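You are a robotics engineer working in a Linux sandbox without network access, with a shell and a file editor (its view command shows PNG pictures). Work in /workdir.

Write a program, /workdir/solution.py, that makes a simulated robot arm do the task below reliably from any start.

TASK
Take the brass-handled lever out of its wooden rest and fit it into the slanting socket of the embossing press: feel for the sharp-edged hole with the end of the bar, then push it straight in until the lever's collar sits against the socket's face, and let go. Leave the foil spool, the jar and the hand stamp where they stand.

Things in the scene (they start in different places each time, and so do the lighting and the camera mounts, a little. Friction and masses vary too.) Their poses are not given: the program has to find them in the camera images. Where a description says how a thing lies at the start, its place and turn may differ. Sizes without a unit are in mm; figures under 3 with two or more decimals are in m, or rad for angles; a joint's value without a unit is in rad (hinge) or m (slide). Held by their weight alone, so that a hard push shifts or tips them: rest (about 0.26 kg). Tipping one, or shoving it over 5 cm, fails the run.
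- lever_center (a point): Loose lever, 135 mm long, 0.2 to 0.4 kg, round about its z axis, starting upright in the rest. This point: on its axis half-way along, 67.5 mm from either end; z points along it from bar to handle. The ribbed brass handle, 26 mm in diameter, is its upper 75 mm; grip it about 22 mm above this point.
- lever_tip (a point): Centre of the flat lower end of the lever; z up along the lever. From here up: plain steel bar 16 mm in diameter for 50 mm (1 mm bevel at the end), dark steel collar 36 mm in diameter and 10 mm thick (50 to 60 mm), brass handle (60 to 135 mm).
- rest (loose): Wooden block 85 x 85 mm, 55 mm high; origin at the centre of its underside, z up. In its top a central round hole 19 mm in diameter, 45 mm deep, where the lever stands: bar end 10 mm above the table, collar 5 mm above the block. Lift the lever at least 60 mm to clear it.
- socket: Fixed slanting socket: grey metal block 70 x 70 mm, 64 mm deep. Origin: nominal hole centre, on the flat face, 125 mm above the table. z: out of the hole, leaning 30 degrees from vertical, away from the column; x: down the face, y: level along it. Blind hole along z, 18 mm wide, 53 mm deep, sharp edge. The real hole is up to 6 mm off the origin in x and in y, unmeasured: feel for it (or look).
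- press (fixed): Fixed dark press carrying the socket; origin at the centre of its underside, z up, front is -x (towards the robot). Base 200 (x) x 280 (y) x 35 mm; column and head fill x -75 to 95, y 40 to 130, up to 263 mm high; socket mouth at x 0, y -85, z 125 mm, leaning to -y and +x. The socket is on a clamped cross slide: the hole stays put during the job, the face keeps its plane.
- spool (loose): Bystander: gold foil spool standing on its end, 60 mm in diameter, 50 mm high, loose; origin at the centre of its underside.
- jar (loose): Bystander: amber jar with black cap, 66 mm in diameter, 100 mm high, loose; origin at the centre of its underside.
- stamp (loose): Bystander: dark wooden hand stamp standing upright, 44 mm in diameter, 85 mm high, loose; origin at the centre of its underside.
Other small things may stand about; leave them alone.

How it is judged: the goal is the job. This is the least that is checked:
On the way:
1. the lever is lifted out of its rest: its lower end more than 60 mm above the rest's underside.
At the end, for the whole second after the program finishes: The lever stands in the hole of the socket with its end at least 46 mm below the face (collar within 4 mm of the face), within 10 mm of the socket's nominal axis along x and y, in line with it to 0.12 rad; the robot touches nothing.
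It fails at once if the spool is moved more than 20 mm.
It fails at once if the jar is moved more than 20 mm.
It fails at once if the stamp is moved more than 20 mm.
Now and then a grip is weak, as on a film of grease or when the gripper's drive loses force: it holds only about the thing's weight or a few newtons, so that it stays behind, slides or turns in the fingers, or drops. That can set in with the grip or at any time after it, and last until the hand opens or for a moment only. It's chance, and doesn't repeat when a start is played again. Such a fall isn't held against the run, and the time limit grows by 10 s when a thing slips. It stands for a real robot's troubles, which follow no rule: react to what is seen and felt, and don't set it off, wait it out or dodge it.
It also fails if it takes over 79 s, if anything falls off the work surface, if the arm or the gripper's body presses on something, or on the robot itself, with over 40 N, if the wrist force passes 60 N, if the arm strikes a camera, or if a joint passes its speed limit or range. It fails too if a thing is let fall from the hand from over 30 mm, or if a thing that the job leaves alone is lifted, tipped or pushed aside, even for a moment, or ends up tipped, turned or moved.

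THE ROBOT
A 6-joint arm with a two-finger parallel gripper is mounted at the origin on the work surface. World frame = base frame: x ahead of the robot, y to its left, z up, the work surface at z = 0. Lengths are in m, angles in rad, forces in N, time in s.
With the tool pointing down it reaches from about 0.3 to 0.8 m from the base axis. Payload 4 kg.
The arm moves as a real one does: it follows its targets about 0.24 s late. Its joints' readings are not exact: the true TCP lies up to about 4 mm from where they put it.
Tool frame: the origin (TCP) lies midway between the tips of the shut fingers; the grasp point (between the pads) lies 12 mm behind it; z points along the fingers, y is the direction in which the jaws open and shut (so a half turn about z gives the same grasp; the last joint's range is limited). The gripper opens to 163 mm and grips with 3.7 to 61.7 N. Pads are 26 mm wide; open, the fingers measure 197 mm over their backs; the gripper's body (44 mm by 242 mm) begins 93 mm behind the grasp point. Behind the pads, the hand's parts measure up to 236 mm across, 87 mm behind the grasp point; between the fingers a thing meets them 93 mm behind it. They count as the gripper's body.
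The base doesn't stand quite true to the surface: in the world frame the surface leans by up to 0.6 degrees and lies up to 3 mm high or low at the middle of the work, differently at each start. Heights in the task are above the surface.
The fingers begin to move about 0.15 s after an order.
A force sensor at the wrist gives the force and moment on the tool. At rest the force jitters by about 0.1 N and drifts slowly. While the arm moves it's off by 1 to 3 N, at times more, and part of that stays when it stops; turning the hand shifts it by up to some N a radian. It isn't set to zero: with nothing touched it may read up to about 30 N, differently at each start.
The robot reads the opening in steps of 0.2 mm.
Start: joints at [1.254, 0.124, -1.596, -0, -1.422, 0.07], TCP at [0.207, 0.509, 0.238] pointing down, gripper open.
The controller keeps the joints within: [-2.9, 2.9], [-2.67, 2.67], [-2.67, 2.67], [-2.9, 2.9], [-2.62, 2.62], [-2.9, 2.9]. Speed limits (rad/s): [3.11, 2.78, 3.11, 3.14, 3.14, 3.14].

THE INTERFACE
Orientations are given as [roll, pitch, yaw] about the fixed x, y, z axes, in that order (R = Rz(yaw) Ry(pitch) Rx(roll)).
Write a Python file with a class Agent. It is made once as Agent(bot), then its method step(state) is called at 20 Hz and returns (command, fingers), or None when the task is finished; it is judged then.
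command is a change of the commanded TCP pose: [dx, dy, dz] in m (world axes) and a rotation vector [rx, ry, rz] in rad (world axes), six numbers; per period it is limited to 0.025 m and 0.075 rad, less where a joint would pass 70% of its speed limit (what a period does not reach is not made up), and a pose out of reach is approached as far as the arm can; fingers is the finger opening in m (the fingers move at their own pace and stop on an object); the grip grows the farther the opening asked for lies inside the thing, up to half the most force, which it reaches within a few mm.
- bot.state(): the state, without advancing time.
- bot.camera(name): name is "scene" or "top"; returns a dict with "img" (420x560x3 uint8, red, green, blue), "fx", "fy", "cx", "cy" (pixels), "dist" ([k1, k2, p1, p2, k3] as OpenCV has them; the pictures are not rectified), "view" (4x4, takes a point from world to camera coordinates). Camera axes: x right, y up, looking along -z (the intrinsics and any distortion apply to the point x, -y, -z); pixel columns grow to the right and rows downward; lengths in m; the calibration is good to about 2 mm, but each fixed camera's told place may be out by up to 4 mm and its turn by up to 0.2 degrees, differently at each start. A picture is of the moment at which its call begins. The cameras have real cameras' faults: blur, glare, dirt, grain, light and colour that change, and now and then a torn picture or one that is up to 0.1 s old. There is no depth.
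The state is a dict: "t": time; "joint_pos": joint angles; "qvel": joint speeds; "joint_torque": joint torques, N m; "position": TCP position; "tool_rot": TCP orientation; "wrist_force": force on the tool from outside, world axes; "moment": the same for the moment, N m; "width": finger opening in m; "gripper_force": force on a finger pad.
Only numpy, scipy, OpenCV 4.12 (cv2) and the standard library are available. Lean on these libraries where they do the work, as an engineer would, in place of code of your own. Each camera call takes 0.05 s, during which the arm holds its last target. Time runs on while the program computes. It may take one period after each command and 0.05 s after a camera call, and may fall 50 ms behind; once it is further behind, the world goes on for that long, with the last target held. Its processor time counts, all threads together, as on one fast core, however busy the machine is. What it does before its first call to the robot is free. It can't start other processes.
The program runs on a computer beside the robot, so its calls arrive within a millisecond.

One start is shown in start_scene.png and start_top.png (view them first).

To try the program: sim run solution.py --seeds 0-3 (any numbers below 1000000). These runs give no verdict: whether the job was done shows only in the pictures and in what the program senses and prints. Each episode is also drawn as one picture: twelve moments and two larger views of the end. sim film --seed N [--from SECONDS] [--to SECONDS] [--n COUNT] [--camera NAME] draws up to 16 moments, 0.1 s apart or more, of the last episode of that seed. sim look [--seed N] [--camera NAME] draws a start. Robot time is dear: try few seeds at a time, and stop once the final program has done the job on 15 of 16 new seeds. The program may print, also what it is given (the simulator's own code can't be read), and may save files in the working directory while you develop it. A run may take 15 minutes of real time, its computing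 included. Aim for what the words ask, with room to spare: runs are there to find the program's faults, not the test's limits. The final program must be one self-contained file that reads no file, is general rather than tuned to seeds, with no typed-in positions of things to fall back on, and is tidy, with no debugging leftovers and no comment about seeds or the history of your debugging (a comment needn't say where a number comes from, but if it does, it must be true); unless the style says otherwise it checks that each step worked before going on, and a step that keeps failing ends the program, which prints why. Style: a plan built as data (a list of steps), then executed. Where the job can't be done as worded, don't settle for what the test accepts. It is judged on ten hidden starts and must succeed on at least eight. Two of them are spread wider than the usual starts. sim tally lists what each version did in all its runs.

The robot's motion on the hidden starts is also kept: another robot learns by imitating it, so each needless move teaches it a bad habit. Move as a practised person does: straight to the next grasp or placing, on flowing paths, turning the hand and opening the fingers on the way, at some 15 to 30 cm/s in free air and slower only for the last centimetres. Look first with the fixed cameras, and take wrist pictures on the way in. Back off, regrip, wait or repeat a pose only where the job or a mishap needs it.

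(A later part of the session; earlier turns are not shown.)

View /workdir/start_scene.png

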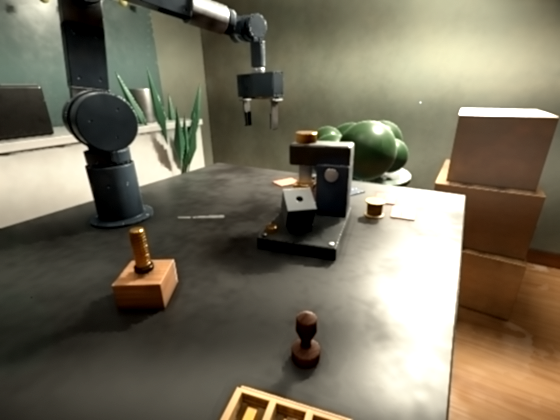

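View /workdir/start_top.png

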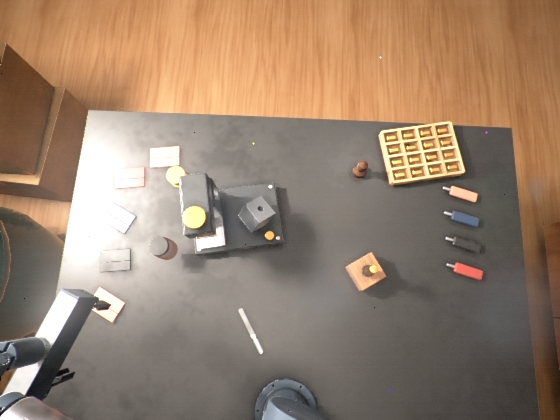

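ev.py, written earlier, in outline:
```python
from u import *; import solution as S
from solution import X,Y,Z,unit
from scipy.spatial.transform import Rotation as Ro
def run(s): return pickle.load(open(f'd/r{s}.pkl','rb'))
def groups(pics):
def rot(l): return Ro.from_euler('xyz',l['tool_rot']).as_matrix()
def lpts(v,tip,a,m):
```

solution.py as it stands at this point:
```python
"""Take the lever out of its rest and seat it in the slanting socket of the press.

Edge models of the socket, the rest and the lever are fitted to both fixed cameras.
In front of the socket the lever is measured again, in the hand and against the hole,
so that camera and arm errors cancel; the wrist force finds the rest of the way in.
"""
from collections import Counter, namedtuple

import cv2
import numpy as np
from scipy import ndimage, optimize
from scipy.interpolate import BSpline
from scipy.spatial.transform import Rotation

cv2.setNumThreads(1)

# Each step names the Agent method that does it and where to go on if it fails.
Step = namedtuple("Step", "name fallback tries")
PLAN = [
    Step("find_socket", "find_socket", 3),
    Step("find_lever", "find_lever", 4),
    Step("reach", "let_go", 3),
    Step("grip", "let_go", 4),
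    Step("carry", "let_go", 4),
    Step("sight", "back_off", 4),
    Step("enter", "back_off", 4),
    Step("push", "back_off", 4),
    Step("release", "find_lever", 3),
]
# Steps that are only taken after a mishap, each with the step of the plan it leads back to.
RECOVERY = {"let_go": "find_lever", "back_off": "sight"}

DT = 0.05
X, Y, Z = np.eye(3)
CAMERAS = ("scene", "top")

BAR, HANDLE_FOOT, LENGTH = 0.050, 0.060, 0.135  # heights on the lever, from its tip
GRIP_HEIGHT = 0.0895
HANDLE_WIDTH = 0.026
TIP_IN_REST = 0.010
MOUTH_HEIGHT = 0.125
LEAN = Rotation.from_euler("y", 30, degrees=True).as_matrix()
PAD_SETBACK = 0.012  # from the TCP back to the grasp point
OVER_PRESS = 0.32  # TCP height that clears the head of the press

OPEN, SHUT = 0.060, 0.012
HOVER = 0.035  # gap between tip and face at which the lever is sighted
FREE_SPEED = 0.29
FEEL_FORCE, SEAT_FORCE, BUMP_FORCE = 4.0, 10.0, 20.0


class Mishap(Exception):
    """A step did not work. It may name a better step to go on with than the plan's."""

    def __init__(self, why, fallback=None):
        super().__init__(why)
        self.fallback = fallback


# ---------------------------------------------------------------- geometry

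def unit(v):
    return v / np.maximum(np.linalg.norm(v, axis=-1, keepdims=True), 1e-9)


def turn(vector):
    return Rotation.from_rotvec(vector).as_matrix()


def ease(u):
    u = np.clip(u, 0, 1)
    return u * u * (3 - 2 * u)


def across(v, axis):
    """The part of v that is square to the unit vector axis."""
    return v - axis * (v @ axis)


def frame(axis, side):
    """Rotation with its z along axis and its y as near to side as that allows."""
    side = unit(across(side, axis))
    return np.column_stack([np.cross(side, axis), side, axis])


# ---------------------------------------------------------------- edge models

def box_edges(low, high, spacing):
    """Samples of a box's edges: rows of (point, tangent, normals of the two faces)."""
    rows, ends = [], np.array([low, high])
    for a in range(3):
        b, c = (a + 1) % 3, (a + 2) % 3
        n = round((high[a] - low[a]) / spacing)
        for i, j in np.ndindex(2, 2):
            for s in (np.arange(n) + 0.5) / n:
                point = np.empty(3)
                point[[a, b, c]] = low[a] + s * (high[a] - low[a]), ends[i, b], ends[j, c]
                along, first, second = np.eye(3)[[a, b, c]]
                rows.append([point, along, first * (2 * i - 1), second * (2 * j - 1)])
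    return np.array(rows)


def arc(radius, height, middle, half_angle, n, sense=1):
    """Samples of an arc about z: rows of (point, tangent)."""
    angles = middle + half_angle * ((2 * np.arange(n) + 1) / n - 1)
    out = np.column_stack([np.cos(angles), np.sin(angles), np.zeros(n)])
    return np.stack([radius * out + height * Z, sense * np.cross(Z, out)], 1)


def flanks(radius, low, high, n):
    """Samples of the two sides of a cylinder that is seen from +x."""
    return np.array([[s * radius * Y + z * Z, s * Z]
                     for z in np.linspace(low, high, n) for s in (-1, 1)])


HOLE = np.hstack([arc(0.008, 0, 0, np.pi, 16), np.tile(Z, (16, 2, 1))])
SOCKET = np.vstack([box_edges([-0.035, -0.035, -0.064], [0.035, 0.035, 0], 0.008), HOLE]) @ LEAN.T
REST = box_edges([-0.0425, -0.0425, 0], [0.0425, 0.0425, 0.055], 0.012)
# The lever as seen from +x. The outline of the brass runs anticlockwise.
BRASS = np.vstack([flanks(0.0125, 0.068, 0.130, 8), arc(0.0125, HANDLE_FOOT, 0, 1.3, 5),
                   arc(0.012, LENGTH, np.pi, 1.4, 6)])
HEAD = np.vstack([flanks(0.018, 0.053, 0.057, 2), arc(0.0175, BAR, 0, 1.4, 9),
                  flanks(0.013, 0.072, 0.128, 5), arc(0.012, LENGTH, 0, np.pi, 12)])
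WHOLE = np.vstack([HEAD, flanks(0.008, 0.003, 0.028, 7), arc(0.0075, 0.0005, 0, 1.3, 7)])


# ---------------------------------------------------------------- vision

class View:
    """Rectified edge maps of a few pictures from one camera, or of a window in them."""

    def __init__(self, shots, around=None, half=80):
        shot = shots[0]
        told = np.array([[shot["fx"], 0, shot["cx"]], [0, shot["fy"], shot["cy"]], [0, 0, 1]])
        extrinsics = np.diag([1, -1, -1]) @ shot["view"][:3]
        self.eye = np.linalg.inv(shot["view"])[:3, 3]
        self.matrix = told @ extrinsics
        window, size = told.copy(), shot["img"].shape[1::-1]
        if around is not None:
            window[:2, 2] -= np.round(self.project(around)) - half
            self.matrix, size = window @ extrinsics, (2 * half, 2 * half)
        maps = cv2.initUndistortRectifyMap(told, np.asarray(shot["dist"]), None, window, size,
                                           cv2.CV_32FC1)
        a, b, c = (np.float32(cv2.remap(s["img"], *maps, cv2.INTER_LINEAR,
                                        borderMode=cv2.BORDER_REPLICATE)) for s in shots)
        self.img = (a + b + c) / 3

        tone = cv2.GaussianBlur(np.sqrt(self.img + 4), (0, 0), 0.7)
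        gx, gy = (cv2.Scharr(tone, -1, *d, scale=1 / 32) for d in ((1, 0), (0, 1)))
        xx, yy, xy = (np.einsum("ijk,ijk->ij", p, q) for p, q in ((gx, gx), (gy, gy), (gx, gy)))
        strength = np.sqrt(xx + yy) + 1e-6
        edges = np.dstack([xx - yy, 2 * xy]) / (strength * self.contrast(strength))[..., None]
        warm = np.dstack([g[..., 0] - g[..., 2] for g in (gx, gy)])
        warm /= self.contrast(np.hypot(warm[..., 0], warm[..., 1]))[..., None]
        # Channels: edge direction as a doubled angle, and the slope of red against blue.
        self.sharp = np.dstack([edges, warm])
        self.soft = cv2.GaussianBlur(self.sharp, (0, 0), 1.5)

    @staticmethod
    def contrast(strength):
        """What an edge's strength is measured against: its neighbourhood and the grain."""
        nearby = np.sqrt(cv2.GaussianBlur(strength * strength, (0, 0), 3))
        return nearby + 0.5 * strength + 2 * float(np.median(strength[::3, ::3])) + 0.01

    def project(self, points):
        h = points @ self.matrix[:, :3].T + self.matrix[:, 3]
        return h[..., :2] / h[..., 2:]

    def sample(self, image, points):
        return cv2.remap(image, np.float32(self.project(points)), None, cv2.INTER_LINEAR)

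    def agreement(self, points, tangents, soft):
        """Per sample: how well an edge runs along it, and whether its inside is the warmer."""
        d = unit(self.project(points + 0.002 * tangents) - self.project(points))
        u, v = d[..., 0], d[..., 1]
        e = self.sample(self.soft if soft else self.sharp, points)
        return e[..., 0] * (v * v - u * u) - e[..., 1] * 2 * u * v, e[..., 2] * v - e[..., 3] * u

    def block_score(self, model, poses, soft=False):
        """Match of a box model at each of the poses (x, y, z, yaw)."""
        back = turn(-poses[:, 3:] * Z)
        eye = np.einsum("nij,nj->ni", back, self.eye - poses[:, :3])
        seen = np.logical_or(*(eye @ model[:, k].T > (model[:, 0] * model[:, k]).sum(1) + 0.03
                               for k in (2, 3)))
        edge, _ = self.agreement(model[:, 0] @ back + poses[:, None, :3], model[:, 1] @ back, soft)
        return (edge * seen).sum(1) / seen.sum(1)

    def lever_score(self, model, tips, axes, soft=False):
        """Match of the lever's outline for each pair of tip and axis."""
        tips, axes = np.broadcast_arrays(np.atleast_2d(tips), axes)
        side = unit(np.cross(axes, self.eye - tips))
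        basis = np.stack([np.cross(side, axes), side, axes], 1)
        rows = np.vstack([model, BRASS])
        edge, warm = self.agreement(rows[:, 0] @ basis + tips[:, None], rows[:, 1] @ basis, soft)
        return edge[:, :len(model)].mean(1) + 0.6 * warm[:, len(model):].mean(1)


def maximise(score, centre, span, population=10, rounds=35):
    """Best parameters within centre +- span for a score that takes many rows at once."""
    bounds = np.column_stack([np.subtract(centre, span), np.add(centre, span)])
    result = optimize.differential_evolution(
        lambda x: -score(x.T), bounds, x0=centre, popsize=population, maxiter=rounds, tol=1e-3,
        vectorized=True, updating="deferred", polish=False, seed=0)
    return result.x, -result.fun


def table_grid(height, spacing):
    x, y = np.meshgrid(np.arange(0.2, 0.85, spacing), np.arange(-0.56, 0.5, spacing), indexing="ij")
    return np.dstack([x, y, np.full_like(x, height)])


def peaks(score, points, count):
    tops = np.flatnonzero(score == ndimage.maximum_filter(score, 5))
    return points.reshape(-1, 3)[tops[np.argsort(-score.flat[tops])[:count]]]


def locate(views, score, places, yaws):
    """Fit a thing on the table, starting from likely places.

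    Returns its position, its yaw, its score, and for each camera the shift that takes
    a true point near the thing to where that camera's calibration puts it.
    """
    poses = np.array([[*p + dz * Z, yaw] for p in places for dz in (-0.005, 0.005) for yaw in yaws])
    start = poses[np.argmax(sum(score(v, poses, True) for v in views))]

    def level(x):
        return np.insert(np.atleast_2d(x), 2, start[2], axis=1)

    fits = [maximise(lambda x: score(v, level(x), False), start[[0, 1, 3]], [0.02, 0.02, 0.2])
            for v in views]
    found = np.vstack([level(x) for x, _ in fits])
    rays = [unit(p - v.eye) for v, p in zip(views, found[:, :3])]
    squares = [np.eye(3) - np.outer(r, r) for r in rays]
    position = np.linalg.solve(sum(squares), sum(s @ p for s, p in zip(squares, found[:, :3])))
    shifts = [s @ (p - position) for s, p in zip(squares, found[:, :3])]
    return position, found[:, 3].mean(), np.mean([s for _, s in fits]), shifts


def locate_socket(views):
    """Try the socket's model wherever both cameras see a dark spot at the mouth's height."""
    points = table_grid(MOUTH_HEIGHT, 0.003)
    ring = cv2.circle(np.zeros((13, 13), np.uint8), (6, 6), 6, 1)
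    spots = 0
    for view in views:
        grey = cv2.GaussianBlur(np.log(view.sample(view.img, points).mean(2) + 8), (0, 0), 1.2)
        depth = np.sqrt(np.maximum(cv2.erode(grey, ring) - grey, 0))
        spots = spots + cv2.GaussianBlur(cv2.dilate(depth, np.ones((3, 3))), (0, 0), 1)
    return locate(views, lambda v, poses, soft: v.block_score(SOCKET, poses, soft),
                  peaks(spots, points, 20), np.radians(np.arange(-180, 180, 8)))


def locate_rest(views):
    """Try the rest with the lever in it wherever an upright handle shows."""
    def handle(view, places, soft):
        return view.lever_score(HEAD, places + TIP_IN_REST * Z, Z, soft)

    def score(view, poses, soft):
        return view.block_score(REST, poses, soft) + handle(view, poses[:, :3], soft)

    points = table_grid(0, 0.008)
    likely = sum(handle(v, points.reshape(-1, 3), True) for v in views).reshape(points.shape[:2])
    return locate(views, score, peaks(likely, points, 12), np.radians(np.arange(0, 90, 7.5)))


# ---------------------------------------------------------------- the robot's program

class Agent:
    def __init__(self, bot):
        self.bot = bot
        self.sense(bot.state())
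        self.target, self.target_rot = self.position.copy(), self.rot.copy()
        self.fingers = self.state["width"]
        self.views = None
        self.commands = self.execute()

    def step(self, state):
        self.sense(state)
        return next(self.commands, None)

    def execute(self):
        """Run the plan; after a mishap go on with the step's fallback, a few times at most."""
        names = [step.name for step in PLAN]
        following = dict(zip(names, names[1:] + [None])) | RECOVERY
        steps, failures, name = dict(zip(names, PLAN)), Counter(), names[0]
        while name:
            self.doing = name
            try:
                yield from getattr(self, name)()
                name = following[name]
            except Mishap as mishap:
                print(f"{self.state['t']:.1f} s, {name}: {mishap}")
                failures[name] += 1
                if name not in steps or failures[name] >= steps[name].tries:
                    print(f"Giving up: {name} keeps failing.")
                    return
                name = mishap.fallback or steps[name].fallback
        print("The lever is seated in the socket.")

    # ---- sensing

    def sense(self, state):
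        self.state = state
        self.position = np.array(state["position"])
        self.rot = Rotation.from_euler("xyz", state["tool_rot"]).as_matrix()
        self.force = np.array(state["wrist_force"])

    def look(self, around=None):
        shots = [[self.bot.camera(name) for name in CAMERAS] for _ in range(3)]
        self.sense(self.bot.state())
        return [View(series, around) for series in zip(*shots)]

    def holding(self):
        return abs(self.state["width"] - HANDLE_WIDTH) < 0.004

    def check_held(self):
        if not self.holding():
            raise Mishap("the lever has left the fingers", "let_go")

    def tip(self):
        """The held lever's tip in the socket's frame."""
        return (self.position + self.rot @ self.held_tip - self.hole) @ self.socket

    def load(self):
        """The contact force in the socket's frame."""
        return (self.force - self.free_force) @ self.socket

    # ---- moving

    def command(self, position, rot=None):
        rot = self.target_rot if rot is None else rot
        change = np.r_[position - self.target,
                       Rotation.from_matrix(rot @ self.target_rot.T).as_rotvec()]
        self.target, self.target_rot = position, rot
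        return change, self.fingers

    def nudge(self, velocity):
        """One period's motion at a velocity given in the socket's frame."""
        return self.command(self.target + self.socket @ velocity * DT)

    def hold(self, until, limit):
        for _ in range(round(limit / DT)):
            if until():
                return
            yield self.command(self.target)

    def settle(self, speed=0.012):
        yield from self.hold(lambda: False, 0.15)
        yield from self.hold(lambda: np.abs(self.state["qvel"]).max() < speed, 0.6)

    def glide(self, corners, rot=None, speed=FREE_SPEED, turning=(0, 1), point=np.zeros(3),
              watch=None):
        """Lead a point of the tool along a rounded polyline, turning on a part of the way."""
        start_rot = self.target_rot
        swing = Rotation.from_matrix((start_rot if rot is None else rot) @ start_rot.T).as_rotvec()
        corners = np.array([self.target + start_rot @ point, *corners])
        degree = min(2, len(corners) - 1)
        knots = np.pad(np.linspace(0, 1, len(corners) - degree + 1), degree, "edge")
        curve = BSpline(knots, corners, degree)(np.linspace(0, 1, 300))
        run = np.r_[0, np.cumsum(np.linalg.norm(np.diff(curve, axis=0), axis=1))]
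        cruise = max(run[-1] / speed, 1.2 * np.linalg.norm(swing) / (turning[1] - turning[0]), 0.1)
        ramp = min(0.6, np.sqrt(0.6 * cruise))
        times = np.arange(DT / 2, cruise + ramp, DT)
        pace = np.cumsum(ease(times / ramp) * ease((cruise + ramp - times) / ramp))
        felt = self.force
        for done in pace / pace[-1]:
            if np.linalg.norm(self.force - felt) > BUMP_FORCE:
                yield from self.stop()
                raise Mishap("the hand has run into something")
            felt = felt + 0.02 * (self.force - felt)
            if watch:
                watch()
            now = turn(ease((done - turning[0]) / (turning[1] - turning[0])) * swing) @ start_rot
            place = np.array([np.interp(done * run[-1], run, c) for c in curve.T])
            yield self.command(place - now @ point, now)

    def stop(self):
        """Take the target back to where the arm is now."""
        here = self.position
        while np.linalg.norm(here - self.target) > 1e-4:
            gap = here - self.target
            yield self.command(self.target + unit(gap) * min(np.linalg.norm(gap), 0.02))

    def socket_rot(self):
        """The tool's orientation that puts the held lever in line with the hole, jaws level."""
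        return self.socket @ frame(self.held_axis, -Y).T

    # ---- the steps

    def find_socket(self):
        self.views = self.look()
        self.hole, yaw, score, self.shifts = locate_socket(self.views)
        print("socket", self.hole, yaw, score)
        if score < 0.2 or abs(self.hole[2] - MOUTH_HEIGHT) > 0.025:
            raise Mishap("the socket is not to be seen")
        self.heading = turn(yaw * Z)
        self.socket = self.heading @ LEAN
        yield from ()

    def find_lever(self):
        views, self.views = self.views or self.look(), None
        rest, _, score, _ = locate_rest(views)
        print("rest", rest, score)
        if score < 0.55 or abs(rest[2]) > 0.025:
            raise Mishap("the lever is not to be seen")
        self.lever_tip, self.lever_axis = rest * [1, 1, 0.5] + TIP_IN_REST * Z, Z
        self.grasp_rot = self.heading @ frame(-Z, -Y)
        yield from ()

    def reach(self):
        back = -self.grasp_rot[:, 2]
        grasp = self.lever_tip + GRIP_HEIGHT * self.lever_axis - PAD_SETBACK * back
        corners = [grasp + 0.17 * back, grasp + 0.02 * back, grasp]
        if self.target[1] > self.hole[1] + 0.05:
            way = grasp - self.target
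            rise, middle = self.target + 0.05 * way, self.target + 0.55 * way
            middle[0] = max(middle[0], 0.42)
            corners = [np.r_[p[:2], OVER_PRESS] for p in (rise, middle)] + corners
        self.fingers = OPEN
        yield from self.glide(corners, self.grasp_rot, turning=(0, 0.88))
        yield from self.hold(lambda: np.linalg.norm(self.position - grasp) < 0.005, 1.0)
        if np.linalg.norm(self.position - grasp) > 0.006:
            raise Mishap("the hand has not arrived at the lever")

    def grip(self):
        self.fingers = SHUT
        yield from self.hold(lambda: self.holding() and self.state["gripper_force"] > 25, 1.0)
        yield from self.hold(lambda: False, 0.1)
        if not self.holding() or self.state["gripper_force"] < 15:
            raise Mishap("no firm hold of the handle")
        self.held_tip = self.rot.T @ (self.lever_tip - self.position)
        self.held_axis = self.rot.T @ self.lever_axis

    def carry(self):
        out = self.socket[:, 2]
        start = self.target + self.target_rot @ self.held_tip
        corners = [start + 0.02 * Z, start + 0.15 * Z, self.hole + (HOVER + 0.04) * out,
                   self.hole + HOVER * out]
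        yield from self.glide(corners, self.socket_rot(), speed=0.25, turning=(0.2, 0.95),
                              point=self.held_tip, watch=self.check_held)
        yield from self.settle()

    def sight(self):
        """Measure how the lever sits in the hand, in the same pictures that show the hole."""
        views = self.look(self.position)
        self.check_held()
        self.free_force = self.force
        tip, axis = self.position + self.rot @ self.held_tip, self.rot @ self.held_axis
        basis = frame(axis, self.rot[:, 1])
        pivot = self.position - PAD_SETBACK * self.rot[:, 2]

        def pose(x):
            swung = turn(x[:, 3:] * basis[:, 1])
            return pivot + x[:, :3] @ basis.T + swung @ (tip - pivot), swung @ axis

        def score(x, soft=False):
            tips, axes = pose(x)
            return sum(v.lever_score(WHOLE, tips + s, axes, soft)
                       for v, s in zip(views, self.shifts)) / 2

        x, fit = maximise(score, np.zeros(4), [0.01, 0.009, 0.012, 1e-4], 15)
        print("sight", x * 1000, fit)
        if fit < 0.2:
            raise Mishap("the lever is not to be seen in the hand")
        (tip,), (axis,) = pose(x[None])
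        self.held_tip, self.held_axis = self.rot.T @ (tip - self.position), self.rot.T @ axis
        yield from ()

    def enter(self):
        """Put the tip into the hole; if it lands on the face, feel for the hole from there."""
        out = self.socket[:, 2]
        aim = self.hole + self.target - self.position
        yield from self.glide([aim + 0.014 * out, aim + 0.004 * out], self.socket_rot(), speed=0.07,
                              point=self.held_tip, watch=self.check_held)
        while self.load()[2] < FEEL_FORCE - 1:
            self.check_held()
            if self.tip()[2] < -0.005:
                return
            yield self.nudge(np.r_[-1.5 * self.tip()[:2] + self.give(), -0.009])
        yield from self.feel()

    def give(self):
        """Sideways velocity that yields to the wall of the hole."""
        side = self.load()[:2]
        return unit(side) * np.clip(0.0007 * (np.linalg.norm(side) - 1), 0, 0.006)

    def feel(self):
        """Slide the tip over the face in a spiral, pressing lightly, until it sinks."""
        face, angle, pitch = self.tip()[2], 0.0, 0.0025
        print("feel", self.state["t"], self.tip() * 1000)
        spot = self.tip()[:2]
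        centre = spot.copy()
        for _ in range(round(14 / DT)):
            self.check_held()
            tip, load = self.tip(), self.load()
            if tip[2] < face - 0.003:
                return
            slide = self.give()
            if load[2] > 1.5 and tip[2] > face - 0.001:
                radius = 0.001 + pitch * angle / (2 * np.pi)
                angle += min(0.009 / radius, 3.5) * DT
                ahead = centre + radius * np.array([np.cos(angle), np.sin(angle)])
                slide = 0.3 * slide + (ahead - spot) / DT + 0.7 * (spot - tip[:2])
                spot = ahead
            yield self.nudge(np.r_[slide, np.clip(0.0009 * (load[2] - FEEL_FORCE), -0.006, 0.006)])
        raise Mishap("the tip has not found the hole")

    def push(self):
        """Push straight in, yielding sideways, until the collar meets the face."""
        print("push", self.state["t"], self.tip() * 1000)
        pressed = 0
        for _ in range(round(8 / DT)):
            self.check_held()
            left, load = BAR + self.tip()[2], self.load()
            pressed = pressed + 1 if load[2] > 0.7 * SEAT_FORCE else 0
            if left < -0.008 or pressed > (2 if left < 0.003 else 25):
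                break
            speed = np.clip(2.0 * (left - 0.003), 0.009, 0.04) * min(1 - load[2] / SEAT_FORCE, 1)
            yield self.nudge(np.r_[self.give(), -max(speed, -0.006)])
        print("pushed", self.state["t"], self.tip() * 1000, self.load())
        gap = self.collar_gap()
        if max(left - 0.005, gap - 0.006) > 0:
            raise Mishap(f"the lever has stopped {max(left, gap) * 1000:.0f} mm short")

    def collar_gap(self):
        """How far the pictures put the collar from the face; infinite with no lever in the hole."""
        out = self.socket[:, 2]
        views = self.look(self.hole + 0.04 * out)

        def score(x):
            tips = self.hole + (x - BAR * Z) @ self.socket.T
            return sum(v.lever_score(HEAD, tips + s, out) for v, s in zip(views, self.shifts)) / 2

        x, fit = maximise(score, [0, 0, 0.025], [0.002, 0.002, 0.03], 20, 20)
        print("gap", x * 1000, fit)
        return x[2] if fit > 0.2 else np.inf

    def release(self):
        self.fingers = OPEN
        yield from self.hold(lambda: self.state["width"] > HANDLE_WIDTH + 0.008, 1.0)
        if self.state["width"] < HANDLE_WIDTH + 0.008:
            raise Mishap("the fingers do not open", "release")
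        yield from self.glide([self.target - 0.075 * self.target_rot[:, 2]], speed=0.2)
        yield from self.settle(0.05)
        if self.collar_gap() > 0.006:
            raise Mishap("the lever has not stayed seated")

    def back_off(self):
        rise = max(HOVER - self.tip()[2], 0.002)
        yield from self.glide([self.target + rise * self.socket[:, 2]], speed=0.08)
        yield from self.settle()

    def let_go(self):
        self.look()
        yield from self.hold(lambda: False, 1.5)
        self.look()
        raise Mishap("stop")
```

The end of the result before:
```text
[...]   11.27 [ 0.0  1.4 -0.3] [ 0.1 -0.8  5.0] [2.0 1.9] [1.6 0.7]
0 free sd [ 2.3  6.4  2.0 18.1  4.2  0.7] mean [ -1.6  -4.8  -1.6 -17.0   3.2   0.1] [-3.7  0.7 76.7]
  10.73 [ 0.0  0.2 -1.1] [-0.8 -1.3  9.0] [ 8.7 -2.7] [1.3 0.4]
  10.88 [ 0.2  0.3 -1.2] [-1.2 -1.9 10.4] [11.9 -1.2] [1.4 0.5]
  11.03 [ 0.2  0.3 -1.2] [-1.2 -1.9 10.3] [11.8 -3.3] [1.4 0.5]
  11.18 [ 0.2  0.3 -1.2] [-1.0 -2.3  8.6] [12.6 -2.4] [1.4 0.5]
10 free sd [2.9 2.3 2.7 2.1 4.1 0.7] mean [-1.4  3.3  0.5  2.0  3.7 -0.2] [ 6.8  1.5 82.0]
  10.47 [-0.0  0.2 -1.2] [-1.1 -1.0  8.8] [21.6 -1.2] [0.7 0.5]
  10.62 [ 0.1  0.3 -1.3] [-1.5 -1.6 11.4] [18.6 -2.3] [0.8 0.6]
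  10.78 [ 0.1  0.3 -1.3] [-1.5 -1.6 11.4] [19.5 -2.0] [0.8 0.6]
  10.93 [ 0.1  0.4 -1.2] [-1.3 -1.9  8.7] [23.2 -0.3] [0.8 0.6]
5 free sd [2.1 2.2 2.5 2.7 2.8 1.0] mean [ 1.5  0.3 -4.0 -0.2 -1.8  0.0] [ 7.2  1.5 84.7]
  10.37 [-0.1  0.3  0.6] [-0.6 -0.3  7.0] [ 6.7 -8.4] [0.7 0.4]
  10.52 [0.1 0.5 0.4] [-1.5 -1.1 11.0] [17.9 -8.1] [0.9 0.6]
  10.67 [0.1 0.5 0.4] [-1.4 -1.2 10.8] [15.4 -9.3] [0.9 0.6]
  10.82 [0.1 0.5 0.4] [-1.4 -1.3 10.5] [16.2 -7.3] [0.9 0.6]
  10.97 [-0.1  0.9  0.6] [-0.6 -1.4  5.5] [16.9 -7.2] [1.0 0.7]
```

```bash
cd /workdir; cp solution.py v1.py; python3 - <<'E'
t=open('solution.py').read()
def rep(a,b):
    global t
    assert t.count(a)==1,a
    t=t.replace(a,b)
i=t.index('# Each step names');j=t.index('class Mishap')
t=t[:i]+'''# A step names the Agent method that does it, where to go on if it fails, and how often it may.
Step = namedtuple("Step", "name fallback tries")
PLAN = [
    Step("find_socket", "find_socket", 3),
    Step("find_lever", "find_lever", 3),
    Step("reach", "let_go", 3),
    Step("grip", "let_go", 4),
    Step("carry", "let_go", 4),
    Step("sight", "back_off", 4),
    Step("enter", "back_off", 3),
    Step("push", "back_off", 4),
    Step("release", "find_again", 3),
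]
# Steps that are taken only after a mishap, each with the step that follows it.
RECOVERY = {
    "back_off": "sight",
    "put_back": "carry",
    "reopen": "grip",
    "let_go": "find_again",
    "find_again": "reach",
}
DONE = "done"

# A hole for the lever: its mouth, its axes (z out of it), the depth of the seated lever's tip,
# and for each camera the shift from a point near it to where that camera's calibration puts it.
Seat = namedtuple("Seat", "mouth axes depth shifts")

DT = 0.05
X, Y, Z = np.eye(3)
CAMERAS = ("scene", "top")

BAR, HANDLE_FOOT, GRIP_HEIGHT, LENGTH = 0.050, 0.060, 0.0895, 0.135  # from the lever's tip
HANDLE_WIDTH = 0.026
LYING_HEIGHT, LYING_SLOPE = 0.0155, -0.066  # of the axis at the grip, on collar and handle end
REST_HEIGHT, TIP_IN_REST = 0.055, 0.010
MOUTH_HEIGHT, BASE_HEIGHT = 0.125, 0.035
MOUTH_ON_PRESS = np.array([0, -0.085, MOUTH_HEIGHT])
LEAN = Rotation.from_euler("y", 30, degrees=True).as_matrix()
LEAN_ON_PRESS = np.radians(-60)  # direction in which the socket leans
OVER_PRESS = 0.32  # TCP height that clears the head of the press

PAD_SETBACK, SENSOR_SETBACK, WRIST_SETBACK = 0.012, 0.204, 0.347  # behind the TCP
SHOULDER, EASY_REACH = 0.296 * Z, 0.86  # the wrist is kept this near to the shoulder

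OPEN, SHUT = 0.060, 0.012
HOVER = 0.035  # gap between tip and mouth at which the lever is sighted
FREE_SPEED, TOUCH_SPEED = 0.29, 0.009
TOUCH_FORCE, SEAT_FORCE, BUMP_FORCE, FIRM_GRIP = 3.0, 10.0, 20.0, 15.0


'''+t[j:]
rep('''# ---------------------------------------------------------------- edge models
''','''def tilt_and_yaw(rot, place):
    """A tool orientation as a tilt from pointing down and a yaw that the last joint can reach."""
    back = -rot[:, 2]
    tilt = unit(np.cross(Z, back)) * np.arccos(np.clip(back[2], -1, 1))
    x, y, _ = turn(-tilt) @ rot[:, 0]
    bearing = np.arctan2(place[1], place[0])
    return np.r_[tilt, bearing + (np.arctan2(y, x) - bearing + np.pi) % (2 * np.pi) - np.pi]


def tool_rotation(tilt, yaw):
    return turn(tilt) @ turn(yaw * Z) @ frame(-Z, -Y)


# ---------------------------------------------------------------- edge models
''')
rep('''REST = box_edges([-0.0425, -0.0425, 0], [0.0425, 0.0425, 0.055], 0.012)
''','''PRESS = np.vstack([box_edges([-0.1, -0.14, 0], [0.1, 0.14, BASE_HEIGHT], 0.016),
                   box_edges([-0.075, 0.047, 0.19], [0.095, 0.123, 0.24], 0.016)])
PRESS[:, 0] -= MOUTH_ON_PRESS
REST = box_edges([-0.0425, -0.0425, 0], [0.0425, 0.0425, REST_HEIGHT], 0.012)
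''')
rep('''    Returns its position, its yaw, its score, and for each camera the shift that takes
    a true point near the thing to where that camera's calibration puts it.
''','''    Returns its position, its yaw in each camera, its score, and each camera's shift.
''')
rep("found[:, 3].mean(), np.mean","found[:, 3], np.mean")
rep('''    return locate(views, lambda v, poses, soft: v.block_score(SOCKET, poses, soft),
                  peaks(spots, points, 20), np.radians(np.arange(-180, 180, 8)))
''','''    mouth, yaws, score, shifts = locate(
        views, lambda v, poses, soft: v.block_score(SOCKET, poses, soft),
        peaks(spots, points, 20), np.radians(np.arange(-180, 180, 8)))
    # The long edges of the press tell the yaw better than the small block alone.
    press_yaws = [maximise(lambda x: v.block_score(PRESS, x),
                           np.r_[mouth + s, yaws.mean() - LEAN_ON_PRESS],
                           [0.012, 0.012, 0.005, 0.1])[0][3] for v, s in zip(views, shifts)]
    yaw = np.median(np.r_[yaws, np.add(press_yaws, LEAN_ON_PRESS)])
    return Seat(mouth, turn(yaw * Z) @ LEAN, BAR, shifts), score
''')
i=t.index("    return locate(views, score, peaks(likely")
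t=t[:i]+'''    base, _, fit, shifts = locate(views, score, peaks(likely, points, 12),
                                  np.radians(np.arange(0, 90, 7.5)))
    return base, shifts, fit


def locate_lying(views, before, floor):
    """Fit a lying lever where the top view has turned brassy since `before`.

    floor gives the height of what lies under each of some points. Returns the point
    of the axis at the grip, the axis and the score.
    """
    def on_floor(places):
        return np.column_stack([places[:, :2], floor(places) + LYING_HEIGHT])

    def axes(yaws):
        return unit(np.column_stack([np.cos(yaws), np.sin(yaws), np.full_like(yaws, LYING_SLOPE)]))

    def score(x, soft=False):
        along = axes(x[:, 2])
        tips = on_floor(x) - GRIP_HEIGHT * along
        scene, top = (v.lever_score(WHOLE, tips, along, blur) for v, blur in zip(views, (True, soft)))
        return top + 0.3 * scene

    points = table_grid(LYING_HEIGHT, 0.004)
    now, then = (np.sqrt(v[1].sample(v[1].img, points) + 4) @ np.float32([1, 0, -1])
                 for v in (views, before))
    change = cv2.GaussianBlur(now - then, (0, 0), 2) - cv2.GaussianBlur(now - then, (0, 0), 10)
    near = np.arange(-0.024, 0.025, 0.008)
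    yaws = np.radians(np.arange(0, 360, 15))
    starts = []
    for x, y, _ in peaks(change, points, 5):
        tries = np.stack(np.meshgrid(x + near, y + near, yaws), -1).reshape(-1, 3)
        starts.append(tries[np.argmax(score(tries, True))])
    best, fit = max((maximise(score, s, [0.012, 0.012, 0.25]) for s in starts), key=lambda r: r[1])
    return on_floor(best[None])[0], axes(best[2:])[0], fit


def measure_held(views, shifts, pivot, jaw, tip, axis):
    """Fit the lever in the hand, starting from where it should be.

    The parameters are a shift and a swing about the jaws' axis. Returns tip, axis, how far
    the lever has slid along itself, how far it has swung, and the score.
    """
    basis = frame(axis, jaw)

    def pose(x):
        swung = turn(x[:, 3:] * basis[:, 1])
        local = x[:, :3] @ basis.T + tip - pivot
        return pivot + np.einsum("nij,nj->ni", swung, local), swung @ axis

    def score(x, soft=False):
        tips, axes = pose(x)
        return sum(v.lever_score(WHOLE, tips + s, axes, soft) for v, s in zip(views, shifts)) / 2

    x, fit = maximise(lambda x: score(x) - 6 * x[:, 3] ** 2 - 200 * (x[:, :3] ** 2).sum(1),
                      np.zeros(4), [0.012, 0.009, 0.012, 0.1], 15)
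    slips = np.stack(np.meshgrid([-0.005, 0, 0.005], 0, np.arange(-0.05, 0.03, 0.006),
                                 np.arange(-0.7, 0.71, 0.07)), -1).reshape(-1, 4)
    slipped, slipped_fit = maximise(score, slips[np.argmax(score(slips, True))],
                                    [0.008, 0.008, 0.008, 0.1], 12, 25)
    if slipped_fit > fit + 0.08:
        x, fit = slipped, slipped_fit
    (tip,), (axis,) = pose(x[None])
    return tip, axis, x[2], x[3], fit


def measure_gap(views, seat):
    """How far the lever stands short of being seated; infinite if it is not in that hole."""
    def scores(x, soft=False):
        axes = unit(np.insert(x[:, 3:], 2, 1, axis=1)) @ seat.axes.T
        tips = seat.mouth + (x[:, :3] * [1, 1, 0]) @ seat.axes.T + (x[:, 2:3] - seat.depth) * axes
        return np.array([v.lever_score(HEAD, tips + s, axes, soft)
                         for v, s in zip(views, seat.shifts)])

    line = np.outer(np.arange(0, seat.depth + 0.006, 0.002), [0, 0, 1, 0, 0])
    start = line[np.argmax(scores(line, True).sum(0))]
    x, _ = maximise(lambda x: scores(x).sum(0), start, [0.003, 0.003, 0.006, 0.05, 0.05], 8, 25)
    print("gap", x * 1000, scores(x[None]).ravel())
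    return x[2] if scores(x[None]).max() > 0.45 else np.inf


class HoleMap:
    """Where the hole may lie round the sighted spot, given the touches so far."""

    def __init__(self):
        ticks = np.arange(-0.012, 0.0121, 0.0005)
        self.spots = np.dstack(np.meshgrid(ticks, ticks, indexing="ij"))
        squared = (self.spots ** 2).sum(2)
        self.odds = np.exp(-squared / (2 * 0.0022 ** 2)) + 0.03 * np.exp(-squared / (2 * 0.005 ** 2))

    def touched(self, tip, contact):
        """The hole is not under the tip, and likelier on the side away from the contact."""
        away = tip - self.spots
        self.odds *= 0.002 + ease((np.linalg.norm(away, axis=2) - 0.001) / 0.0012)
        self.odds *= np.exp(np.clip(unit(away) @ contact / 0.012, -1, 1))

    def best(self):
        return self.spots.reshape(-1, 2)[np.argmax(ndimage.gaussian_filter(self.odds, 1.6))]


# ---------------------------------------------------------------- the robot's program

class Agent:
    def __init__(self, bot):
        self.bot = bot
        self.wrenches = deque(maxlen=20)
        self.sense(bot.state())
        self.target, self.target_rot = self.position.copy(), self.rot.copy()
        self.home, self.home_rot = self.target, self.target_rot
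        self.fingers = self.state["width"]
        self.commands = self.execute()

    def step(self, state):
        self.sense(state)
        return next(self.commands, None)

    def execute(self):
        """Run the plan. A step may name the one to follow; a failed one leads to its fallback."""
        names = [step.name for step in PLAN]
        following = dict(zip(names, names[1:] + [DONE])) | RECOVERY
        steps, failures, name = dict(zip(names, PLAN)), Counter(), names[0]
        while name != DONE:
            self.doing = name
            try:
                outcome = getattr(self, name)()
                if isinstance(outcome, GeneratorType):
                    outcome = yield from outcome
                name = outcome or following[name]
            except Mishap as mishap:
                print(f"{self.state['t']:.1f} s, {name}: {mishap}")
                failures[name] += 1
                if name not in steps or failures[name] >= steps[name].tries:
                    print("Giving up.")
                    return
                name = mishap.fallback or steps[name].fallback
        print("The lever is seated in the socket.")

    # ---- sensing

    def sense(self, state):
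        self.state = state
        self.position = np.array(state["position"])
        self.rot = Rotation.from_euler("xyz", state["tool_rot"]).as_matrix()
        self.force = np.array(state["wrist_force"])
        self.wrenches.append(np.r_[self.force, state["moment"]])

    def wrench(self, first, last=None):
        """Mean force and moment over a slice of the latest readings."""
        return np.array(self.wrenches)[first:last].mean(0)

    def look(self, around=None):
        shots = [[self.bot.camera(name) for name in CAMERAS] for _ in range(3)]
        self.sense(self.bot.state())
        return [View(series, around) for series in zip(*shots)]

    def gap_in(self, seat):
        return measure_gap(self.look(seat.mouth + 0.06 * seat.axes[:, 2]), seat)

    def holding(self):
        return abs(self.state["width"] - HANDLE_WIDTH) < 0.004

    def check_held(self):
        if not self.holding():
            raise Mishap("the lever has left the fingers", "let_go")

    def tip(self):
        """The held lever's tip in the frame of the hole it is bound for."""
        return (self.position + self.rot @ self.held_tip - self.seat.mouth) @ self.seat.axes

    def load(self):
        """The contact force in that frame."""
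        return (self.force - self.free_force) @ self.seat.axes

    def floor(self, places):
        """Height of the table, or of the press's base, under each of the places."""
        local = (places[:, :2] - self.socket.mouth[:2]) @ (self.heading @ turn(-LEAN_ON_PRESS * Z))[:2, :2]
        on_base = (np.abs(local + MOUTH_ON_PRESS[:2]) < [0.1, 0.14]).all(1)
        table = (self.socket.mouth[2] - MOUTH_HEIGHT + self.rest.mouth[2] - REST_HEIGHT) / 4
        return table + BASE_HEIGHT * on_base

    # ---- moving

    def command(self, position, rot=None):
        rot = self.target_rot if rot is None else rot
        change = np.r_[position - self.target,
                       Rotation.from_matrix(rot @ self.target_rot.T).as_rotvec()]
        self.target, self.target_rot = position, rot
        return change, self.fingers

    def nudge(self, sideways, outward):
        """One period's motion at a velocity given in the hole's frame."""
        return self.command(self.target + self.seat.axes @ np.r_[sideways, outward] * DT)

    def give(self):
        """Sideways velocity that yields to the wall of the hole."""
        side = self.load()[:2]
        return unit(side) * np.clip(0.0007 * (np.linalg.norm(side) - 1), 0, 0.006)

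    def hold(self, limit, until=lambda: False):
        for _ in range(round(limit / DT)):
            if until():
                return
            yield self.command(self.target)

    def settle(self, joint_speed=0.015):
        yield from self.hold(0.15)
        yield from self.hold(0.6, lambda: np.abs(self.state["qvel"]).max() < joint_speed)

    def glide(self, corners, rot=None, speed=FREE_SPEED, turning=(0, 1), carrying=False):
        """Lead the TCP, or the carried lever's tip, along a rounded polyline.

        The hand turns to rot on the share of the way that `turning` gives.
        """
        point = self.held_tip if carrying else np.zeros(3)
        corners = np.array([self.target + self.target_rot @ point, *corners])
        first = tilt_and_yaw(self.target_rot, corners[0])
        swing = 0 * first if rot is None else tilt_and_yaw(rot, corners[-1]) - first
        degree = min(2, len(corners) - 1)
        knots = np.pad(np.linspace(0, 1, len(corners) - degree + 1), degree, "edge")
        curve = BSpline(knots, corners, degree)(np.linspace(0, 1, 300))
        run = np.r_[0, np.cumsum(np.linalg.norm(np.diff(curve, axis=0), axis=1))]
        cruise = max(run[-1] / speed, 1.2 * np.linalg.norm(swing) / (turning[1] - turning[0]), 0.1)
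        ramp = min(0.6, np.sqrt(0.6 * cruise))
        times = np.arange(DT / 2, cruise + ramp, DT)
        pace = np.cumsum(ease(times / ramp) * ease((cruise + ramp - times) / ramp))
        usual = self.force
        for done in pace / pace[-1]:
            if carrying:
                self.check_held()
            if np.linalg.norm(self.force - usual) > BUMP_FORCE:
                yield from self.stop()
                raise Mishap("the hand has run into something")
            usual = usual + 0.02 * (self.force - usual)
            angles = first + ease((done - turning[0]) / (turning[1] - turning[0])) * swing
            now = tool_rotation(angles[:3], angles[3])
            place = np.array([np.interp(done * run[-1], run, c) for c in curve.T])
            yield self.command(place - now @ point, now)

    def stop(self):
        """Take the target back to where the arm is now."""
        gap = self.position - self.target
        periods = int(np.linalg.norm(gap) / 0.018) + 1
        for _ in range(periods):
            yield self.command(self.target + gap / periods)

    def lead_tip(self, spots, speed):
        """Lead the tip, in line with the hole, by spots given in the hole's frame."""
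        sag = across(self.target - self.position, self.seat.axes[:, 2])
        corners = self.seat.mouth + sag + np.array(spots) @ self.seat.axes.T
        yield from self.glide(corners, self.in_line(), speed, carrying=True)

    def in_line(self):
        """The tool's orientation that puts the held lever in line with the hole, jaws level."""
        return self.seat.axes @ frame(self.held_axis, self.held_side).T

    def aim_at(self, seat, gap=0.0):
        """Plan the grasp of the lever where it stands in a hole.

        The hand is slanted against the socket's lean as far as it must be to reach the socket.
        """
        for slant in np.radians(np.arange(0, 31, 5)):
            back = self.socket.axes @ turn(-slant * Y)[:, 2]
            grip = self.socket.mouth + (GRIP_HEIGHT + HOVER + 0.02) * self.socket.axes[:, 2]
            if np.linalg.norm(grip + (WRIST_SETBACK - PAD_SETBACK) * back - SHOULDER) < EASY_REACH:
                break
        self.source, self.lever_axis, self.way_out = seat, seat.axes[:, 2], seat.axes[:, 2]
        self.lever_tip = seat.mouth + (gap - seat.depth) * self.lever_axis
        self.grasp_point = self.lever_tip + GRIP_HEIGHT * self.lever_axis
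        self.grasp_rot = seat.axes @ turn(-slant * Y) @ frame(-Z, -Y)

    def aim_at_lying(self, grip, axis):
        """Plan the grasp of a lying lever, the hand slanted half-way towards the handle's end."""
        self.source, self.lever_axis, self.way_out = None, axis, Z
        self.lever_tip = grip - GRIP_HEIGHT * axis
        self.grasp_point = grip + 0.007 * Z
        side = np.cross(Z, axis)
        side *= -np.copysign(1, side @ np.cross(Z, grip))
        self.grasp_rot = frame(-unit(Z + unit(across(axis, Z))), side)

    def over_press(self, start, end):
        """Corners of a way from the home side of the press to the other."""
        rise, middle = start + 0.05 * (end - start), start + 0.55 * (end - start)
        return [np.r_[rise[:2], OVER_PRESS], np.r_[max(middle[0], 0.42), middle[1], OVER_PRESS]]

    def touch(self, spot, inside):
        """Lower the tip at a spot. True once it is deeper than `inside`, False if it is stopped."""
        for _ in range(round(5 / DT)):
            self.check_held()
            tip, load = self.tip(), self.load()
            side = np.linalg.norm(load[:2])
            if tip[2] < inside:
                return True
            # A push that is much to the side comes from the bevel, which is let slide in.
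            if load[2] - 1.5 * side > TOUCH_FORCE or load[2] > 1.4 * SEAT_FORCE:
                return False
            if side > 1.5:
                spot = tip[:2]
            yield self.nudge(1.5 * (spot - tip[:2]) + self.give(), -TOUCH_SPEED)
        raise Mishap("the tip does not come down")

    def contact_point(self, wrench):
        """Where on the bar's end a wrench acts, from the middle of that end."""
        arm = self.rot @ (self.held_tip * [1, 0, 1] + SENSOR_SETBACK * Z)
        moment = (wrench[3:] - np.cross(arm, wrench[:3])) @ self.seat.axes
        return np.array([-moment[1], moment[0]]) / max(wrench[:3] @ self.seat.axes[:, 2], 8)

    # ---- the steps of the plan

    def find_socket(self):
        self.first_views = self.views = self.look()
        self.socket, score = locate_socket(self.views)
        print("socket", self.socket.mouth, score)
        if score < 0.3 or abs(self.socket.mouth[2] - MOUTH_HEIGHT) > 0.025:
            raise Mishap("the socket is not to be seen")
        self.heading = self.socket.axes @ LEAN.T

    def find_lever(self):
        views, self.views = self.views or self.look(), None
        if not self.find_in_rest(views):
            raise Mishap("the lever is not to be seen in its rest")

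    def find_in_rest(self, views):
        base, shifts, score = locate_rest(views)
        print("rest", base, score)
        if score < 0.75 or abs(base[2]) > 0.025:
            return False
        # The surface is known to lie near z = 0, so half of the height seen is camera error.
        error = base[2] / 2 * Z
        self.rest = Seat(base - error + REST_HEIGHT * Z, self.heading, REST_HEIGHT - TIP_IN_REST,
                         [s + error for s in shifts])
        self.aim_at(self.rest)
        return True

    def reach(self):
        grasp = self.grasp_point + PAD_SETBACK * self.grasp_rot[:, 2]
        if self.target[1] > self.socket.mouth[1] + 0.15:
            corners = self.over_press(self.target, grasp) + [np.r_[grasp[:2], 0.26]]
        else:
            height = max((self.target - grasp) @ self.way_out, 0.075)
            corners = [grasp + height * self.way_out]
        self.fingers = OPEN
        yield from self.glide(corners + [grasp + 0.02 * self.way_out, grasp], self.grasp_rot,
                              turning=(0, 0.85))
        yield from self.hold(1.0, lambda: np.linalg.norm(self.position - grasp) < 0.005)
        if np.linalg.norm(self.position - grasp) > 0.006:
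            raise Mishap("the hand has not arrived at the lever")

    def grip(self):
        self.fingers = SHUT
        yield from self.hold(1.0, lambda: self.holding() and self.state["gripper_force"] > FIRM_GRIP)
        yield from self.hold(0.1)
        if not self.holding():
            raise Mishap("the handle is not between the fingers")
        if self.state["gripper_force"] < FIRM_GRIP:
            raise Mishap("the grip is weak", "reopen")
        # The jaws centre the lever and square it to themselves.
        self.held_tip = self.rot.T @ (self.lever_tip - self.position) * [1, 0, 1]
        self.held_axis = unit(self.rot.T @ self.lever_axis * [1, 0, 1])
        # Of the two ways round, take the one in which a slanted hand stands the more upright.
        self.held_side = Y if self.held_axis[0] < -0.3 else -Y
        self.seat, self.slips = self.socket, 0
        if self.source is self.socket:
            self.free_force = self.wrench(-3)
            return "push"

    def carry(self):
        mouth, out = self.seat.mouth, self.seat.axes[:, 2]
        start = self.target + self.target_rot @ self.held_tip
        corners = [start + 0.02 * Z, np.r_[start[:2], max(0.16, start[2] + 0.03)],
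                   mouth + (HOVER + 0.04) * out, mouth + HOVER * out]
        yield from self.glide(corners, self.in_line(), 0.25, (0.2, 0.95), carrying=True)
        yield from self.settle()

    def sight(self):
        """Measure how the lever sits in the hand, with the cameras that found the hole."""
        pivot = self.position - PAD_SETBACK * self.rot[:, 2]
        views = self.look(self.position)
        self.check_held()
        tip, axis, slid, swung, score = measure_held(
            views, self.seat.shifts, pivot, self.rot[:, 1],
            self.position + self.rot @ self.held_tip, self.rot @ self.held_axis)
        print("sight", (tip - self.position - self.rot @ self.held_tip) @ self.seat.axes * 1000, slid * 1000, swung, score)
        if score < 0.25:
            raise Mishap("the lever is not to be seen in the hand")
        self.held_tip, self.held_axis = self.rot.T @ (tip - self.position), self.rot.T @ axis
        self.slips += abs(slid) > 0.012 or abs(swung) > 0.12
        if self.seat is self.socket and (abs(swung) > 0.22 or self.slips > 1):
            raise Mishap("the lever is slipping in the fingers", "put_back")

    def enter(self):
        """Put the tip into the hole; if it lands on the face, feel for the hole in light touches."""
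        self.free_force = self.wrench(-3)
        yield from self.lead_tip([0.014 * Z, 0.004 * Z], 0.07)
        chances, spot, inside = HoleMap(), np.zeros(2), -0.007
        for _ in range(14):
            if (yield from self.touch(spot, inside)):
                return
            free, tip = self.wrench(-9, -2), self.tip()
            for _ in range(5):
                yield self.nudge([0, 0], 0.022)
            contact = self.contact_point(self.wrench(-5) - free)
            chances.touched(tip[:2], contact)
            spot, inside = chances.best(), tip[2] - 0.003
            print("touch", self.state["t"], tip * 1000, contact * 1000, spot * 1000)
            for _ in range(4):
                yield self.nudge((spot - tip[:2]) / (4 * DT), 0)
            yield from self.hold(0.1)
        raise Mishap("the tip has not found the hole")

    def push(self):
        """Push straight in, yielding sideways, until the lever is seated."""
        print("push", self.state["t"], self.tip() * 1000)
        pressed = 0
        for _ in range(round(8 / DT)):
            self.check_held()
            left, load = self.seat.depth + self.tip()[2], self.load()
            pressed = pressed + 1 if load[2] > 0.7 * SEAT_FORCE else 0
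            if left < -0.008 or pressed > (1 if left < 0.005 else 12):
                break
            speed = np.clip(2.0 * (left - 0.003), TOUCH_SPEED, 0.04)
            yield self.nudge(self.give(), -speed * np.clip(1 - load[2] / SEAT_FORCE, -0.2, 1))
        print("pushed", self.state["t"], self.tip() * 1000, self.load())
        gap = self.gap_in(self.seat)
        if gap < (0.008 if abs(left) < 0.003 else 0.003):
            return
        if left < 0.005 and gap < 0.03:
            raise Mishap("the fingers have slid down the handle", "let_go")
        raise Mishap("the lever has not gone home")

    def release(self):
        yield from self.let_go()
        if self.seat is self.rest:
            return "find_again"
        if self.gap_in(self.socket) > 0.005:
            raise Mishap("the lever has not stayed seated")

    # ---- recovery steps

    def back_off(self):
        rise = max(HOVER - self.tip()[2], 0.002)
        yield from self.glide([self.target + rise * self.seat.axes[:, 2]], speed=0.08)
        yield from self.settle()

    def put_back(self):
        """Stand the lever in its rest again, to take a fresh grip there."""
        self.seat = self.rest

    def reopen(self):
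        self.fingers = OPEN
        yield from self.hold(1.0, lambda: self.state["width"] > HANDLE_WIDTH + 0.008)
        if self.state["width"] < HANDLE_WIDTH + 0.008:
            raise Mishap("the fingers do not open")

    def let_go(self):
        yield from self.reopen()
        yield from self.glide([self.target - 0.075 * self.target_rot[:, 2]], speed=0.2)
        yield from self.settle(0.05)

    def find_again(self):
        """Look for the lever in both holes, then, with the arm out of the way, everywhere."""
        if self.gap_in(self.rest) < 0.01:
            return self.aim_at(self.rest)
        gap = self.gap_in(self.socket)
        if gap < 0.003:
            return DONE
        if gap < 0.04:
            return self.aim_at(self.socket, gap)
        lookout = np.r_[self.home[:2], OVER_PRESS]
        corners = [np.r_[self.target[:2], OVER_PRESS], self.over_press(lookout, self.target)[1], lookout]
        yield from self.glide(corners, self.home_rot, turning=(0.1, 1))
        for _ in range(3):
            views = self.look()
            grip, axis, score = locate_lying(views, self.first_views, self.floor)
            print("lying", grip, axis, score)
            if self.find_in_rest(views):
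                return
            if score > 0.45:
                return self.aim_at_lying(grip, axis)
        raise Mishap("the lever is nowhere to be seen")
'''
rep("from collections import Counter, namedtuple","from collections import Counter, deque, namedtuple\nfrom types import GeneratorType")
open('solution.py','w').write(t)
E
cat > ev7.py <<'E'
from ev import *
import time
Ds=[]
for s in range(18):
    log,pics,I=run(s);G=groups(pics);K=I['socket'];hole=I['hole']
    for l in log[::3]: Ds.append((np.linalg.norm(l['position']-.347*rot(l)[:,2]-.296*Z),l['joint_pos'][2]))
    tag,i,sh=[g for g in G if g[0]=='sight'][-1];l=log[i+1];R=rot(log[i]);p=log[i]['position'];tip=p+R@l['held_tip'];a=R@l['held_axis']
    tr=np.array([(m['position']+rot(m)@m['held_tip']-hole)@K for m in log if m['tag']=='push'])
    V=[S.View(x,p) for x in sh];o=log[i-1];t=time.time()
    t2,a2,slid,sw,fit=S.measure_held(V,I['shifts'],p-.012*R[:,2],R[:,1],p+R@o['held_tip'],R@o['held_axis']);t=time.time()-t
    print(s,'truth',-tr[len(tr)//2,:2]*1e3,np.round(-50-tr[-1,2]*1e3,1),'fit',(t2-tip)@K*1e3,round(sw*57,1),round(fit,2),round(t,2))
    seat=S.Seat(hole,K,.05,I['shifts'])
    V0=[S.View(x) for x in G[0][2]];b,shf,_=S.locate_rest(V0);rest=S.Seat(b+.055*Z,np.eye(3),.045,shf)
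    for g,st,nm in((G[0],seat,'empty'),(G[-2],seat,'held'),(G[-1],seat,'free'),(G[0],rest,'rest'),(G[-1],rest,'emptyrest')):
        print('     ',nm,end=' ');S.measure_gap([S.View(x,st.mouth+.06*st.axes[:,2]) for x in g[2]],st)
Ds=np.array(sorted(Ds));print(Ds[Ds[:,0]>.83][::8].T)
E
python3 ev7.py > o; grep truth o; for k in 'empty ' held free ' rest' emptyrest; do echo $k; grep "$k" o | awk -F'gap' '{print $2}' | tr -d '[]' | awk '{printf "%s(%s,%s) ",$3,$6,$7}'; echo; done; tail -8 o
```

```text
0 truth [ 2.19 -0.54] 0.1 fit [ 0.29  0.21 -0.56] 0.9 0.63 0.1
1 truth [0.38 0.25] -3.6 fit [ 2.74  1.24 -2.1 ] 1.9 0.64 0.1
2 truth [-0.99 -1.02] -0.0 fit [ 0.47 -0.19 -2.43] 1.3 0.61 0.11
3 truth [ 0.27 -1.06] -0.8 fit [ 0.17  0.33 -0.88] 0.5 0.66 0.09
4 truth [-0.    0.02] -0.1 fit [-2.02 -0.21 -0.75] -1.8 0.62 0.08
5 truth [ 2.07 -1.01] -2.1 fit [ 2.47 -0.07 -2.32] 3.3 0.67 0.08
6 truth [1.2 1. ] 0.1 fit [ 0.13  0.26 -1.28] 0.5 0.66 0.09
7 truth [-0.09  0.12] 1.0 fit [-0.23  0.58 -1.3 ] -0.3 0.73 0.08
8 truth [ 3.   -2.94] -0.2 fit [-0.18  0.1   0.7 ] -0.7 0.73 0.09
9 truth [ 3.5  -3.92] 2.1 fit [-1.56 -0.14 -1.36] -1.5 0.47 0.11
10 truth [1.92 1.03] -0.3 fit [ 1.43  0.37 -1.06] 1.7 0.7 0.09
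11 truth [0.02 0.  ] 0.3 fit [-1.66  0.21 -0.1 ] -1.1 0.74 0.09
12 truth [-0.13  0.17] -0.4 fit [ 0.54  0.29 -0.99] 1.2 0.72 0.09
13 truth [-0.03 -0.08] -0.4 fit [-0.63  0.18 -1.91] 0.3 0.65 0.09
14 truth [-0.49  0.35] -2.1 fit [ 0.87  0.21 -0.98] 1.2 0.59 0.09
15 truth [0.03 0.03] 0.5 fit [1.06 0.71 0.38] 1.9 0.66 0.1
16 truth [ 0.34 -0.35] -0.3 fit [ 0.97 -0.06 -0.95] 1.4 0.77 0.09
17 truth [0.03 0.05] 0.5 fit [-1.44  0.38 -0.9 ] -1.3 0.66 0.08
empty
13.32(-0.02,0.05) 6.47(0.03,0.24) 5.97(0.,0.07) 58.4(0.17,0.12) 54.45(0.14,0.03) 60.(0.06,0.09) 59.42(0.13,0.11) 55.83(0.38,0.05) 9.56(0.02,0.06) 56.14(0.14,0.02) 12.41(0.09,0.06) 10.45(0.11,0.06) 60.(-0.,0.08) 53.35(-0.,0.08) 13.51(0.2,0.04) 8.35(0.04,0.11) 59.88(0.08,0.08) 7.36(0.04,0.06) 
held
-1.27(0.59,0.75) -0.77(0.9,0.66) -2.07(0.76,0.71) -1.63(0.51,0.73) -2.04(0.65,0.76) -1.99(0.7,0.78) -0.56(0.55,0.71) -3.76(0.64,0.78) -2.1(0.62,0.81) -0.9(0.68,0.64) -1.55(0.73,0.7) -1.28(0.71,0.77) -1.14(0.78,0.88) -1.31(0.71,0.77) -1.69(0.69,0.88) -1.02(0.82,0.96) -0.59(0.74,0.8) -0.63(0.81,0.8) 
free
-2.87(0.75,0.8) -0.39(0.74,0.94) 0.31(0.85,0.84) -1.73(0.85,0.9) -1.34(0.77,0.93) -0.15(0.72,0.92) -2.48(0.67,0.7) 0.48(0.61,0.87) -2.91(0.82,0.89) -1.26(0.74,0.62) 0.64(0.88,0.88) -0.22(0.72,0.97) 0.66(0.78,0.96) 1.66(0.81,0.8) 0.49(0.61,0.97) -1.19(0.89,0.95) -0.8(0.88,0.83) -0.29(0.68,0.87) 
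rest
-0.06(0.83,0.67) -0.51(0.93,0.6) -2.01(0.88,0.51) -0.31(0.73,0.61) -0.36(0.91,0.58) -0.16(0.86,0.73) 0.35(0.93,0.62) -1.12(0.85,0.79) -0.27(0.82,0.76) -2.27(0.84,0.36) -1.69(0.91,0.61) -0.82(0.75,0.45) -1.2(0.95,0.59) -1.71(0.73,0.6) 1.9(0.66,0.48) -0.34(1.01,0.86) -0.28(0.95,0.44) 1.09(0.91,0.66) 
emptyrest
-5.99(0.07,0.2) 1.39(0.07,0.33) 35.29(0.33,-0.) 27.81(0.26,0.32) 6.4(0.11,0.3) 47.37(0.24,0.15) 4.41(0.09,0.31) -0.16(0.05,0.16) 1.07(0.04,0.21) 0.8(0.09,0.17) 2.26(0.08,0.22) -1.03(0.13,0.15) 2.72(0.05,0.18) 46.58(0.18,0.05) 33.28(-0.02,0.48) 1.63(0.13,0.1) 3.39(0.04,0.26) -5.12(0.11,0.26) 
17 truth [0.03 0.05] 0.5 fit [-1.44  0.38 -0.9 ] -1.3 0.66 0.08
      empty gap [  2.22  -2.99   7.36  34.73 -49.86] [0.04 0.06]
      held gap [  0.15   0.82  -0.63  48.99 -25.6 ] [0.81 0.8 ]
      free gap [  2.87   0.05  -0.29  49.76 -28.6 ] [0.68 0.87]
      rest gap [  0.46   0.57   1.09   1.35 -17.95] [0.91 0.66]
      emptyrest gap [ -1.35  -0.75  -5.12 -49.14  -8.57] [0.11 0.26]
[[ 0.83  0.83  0.84  0.85  0.85  0.85  0.85  0.85  0.85  0.86  0.87]
 [-0.61 -0.59 -0.51 -0.46 -0.45 -0.44 -0.43 -0.42 -0.41 -0.32 -0.2 ]]
```

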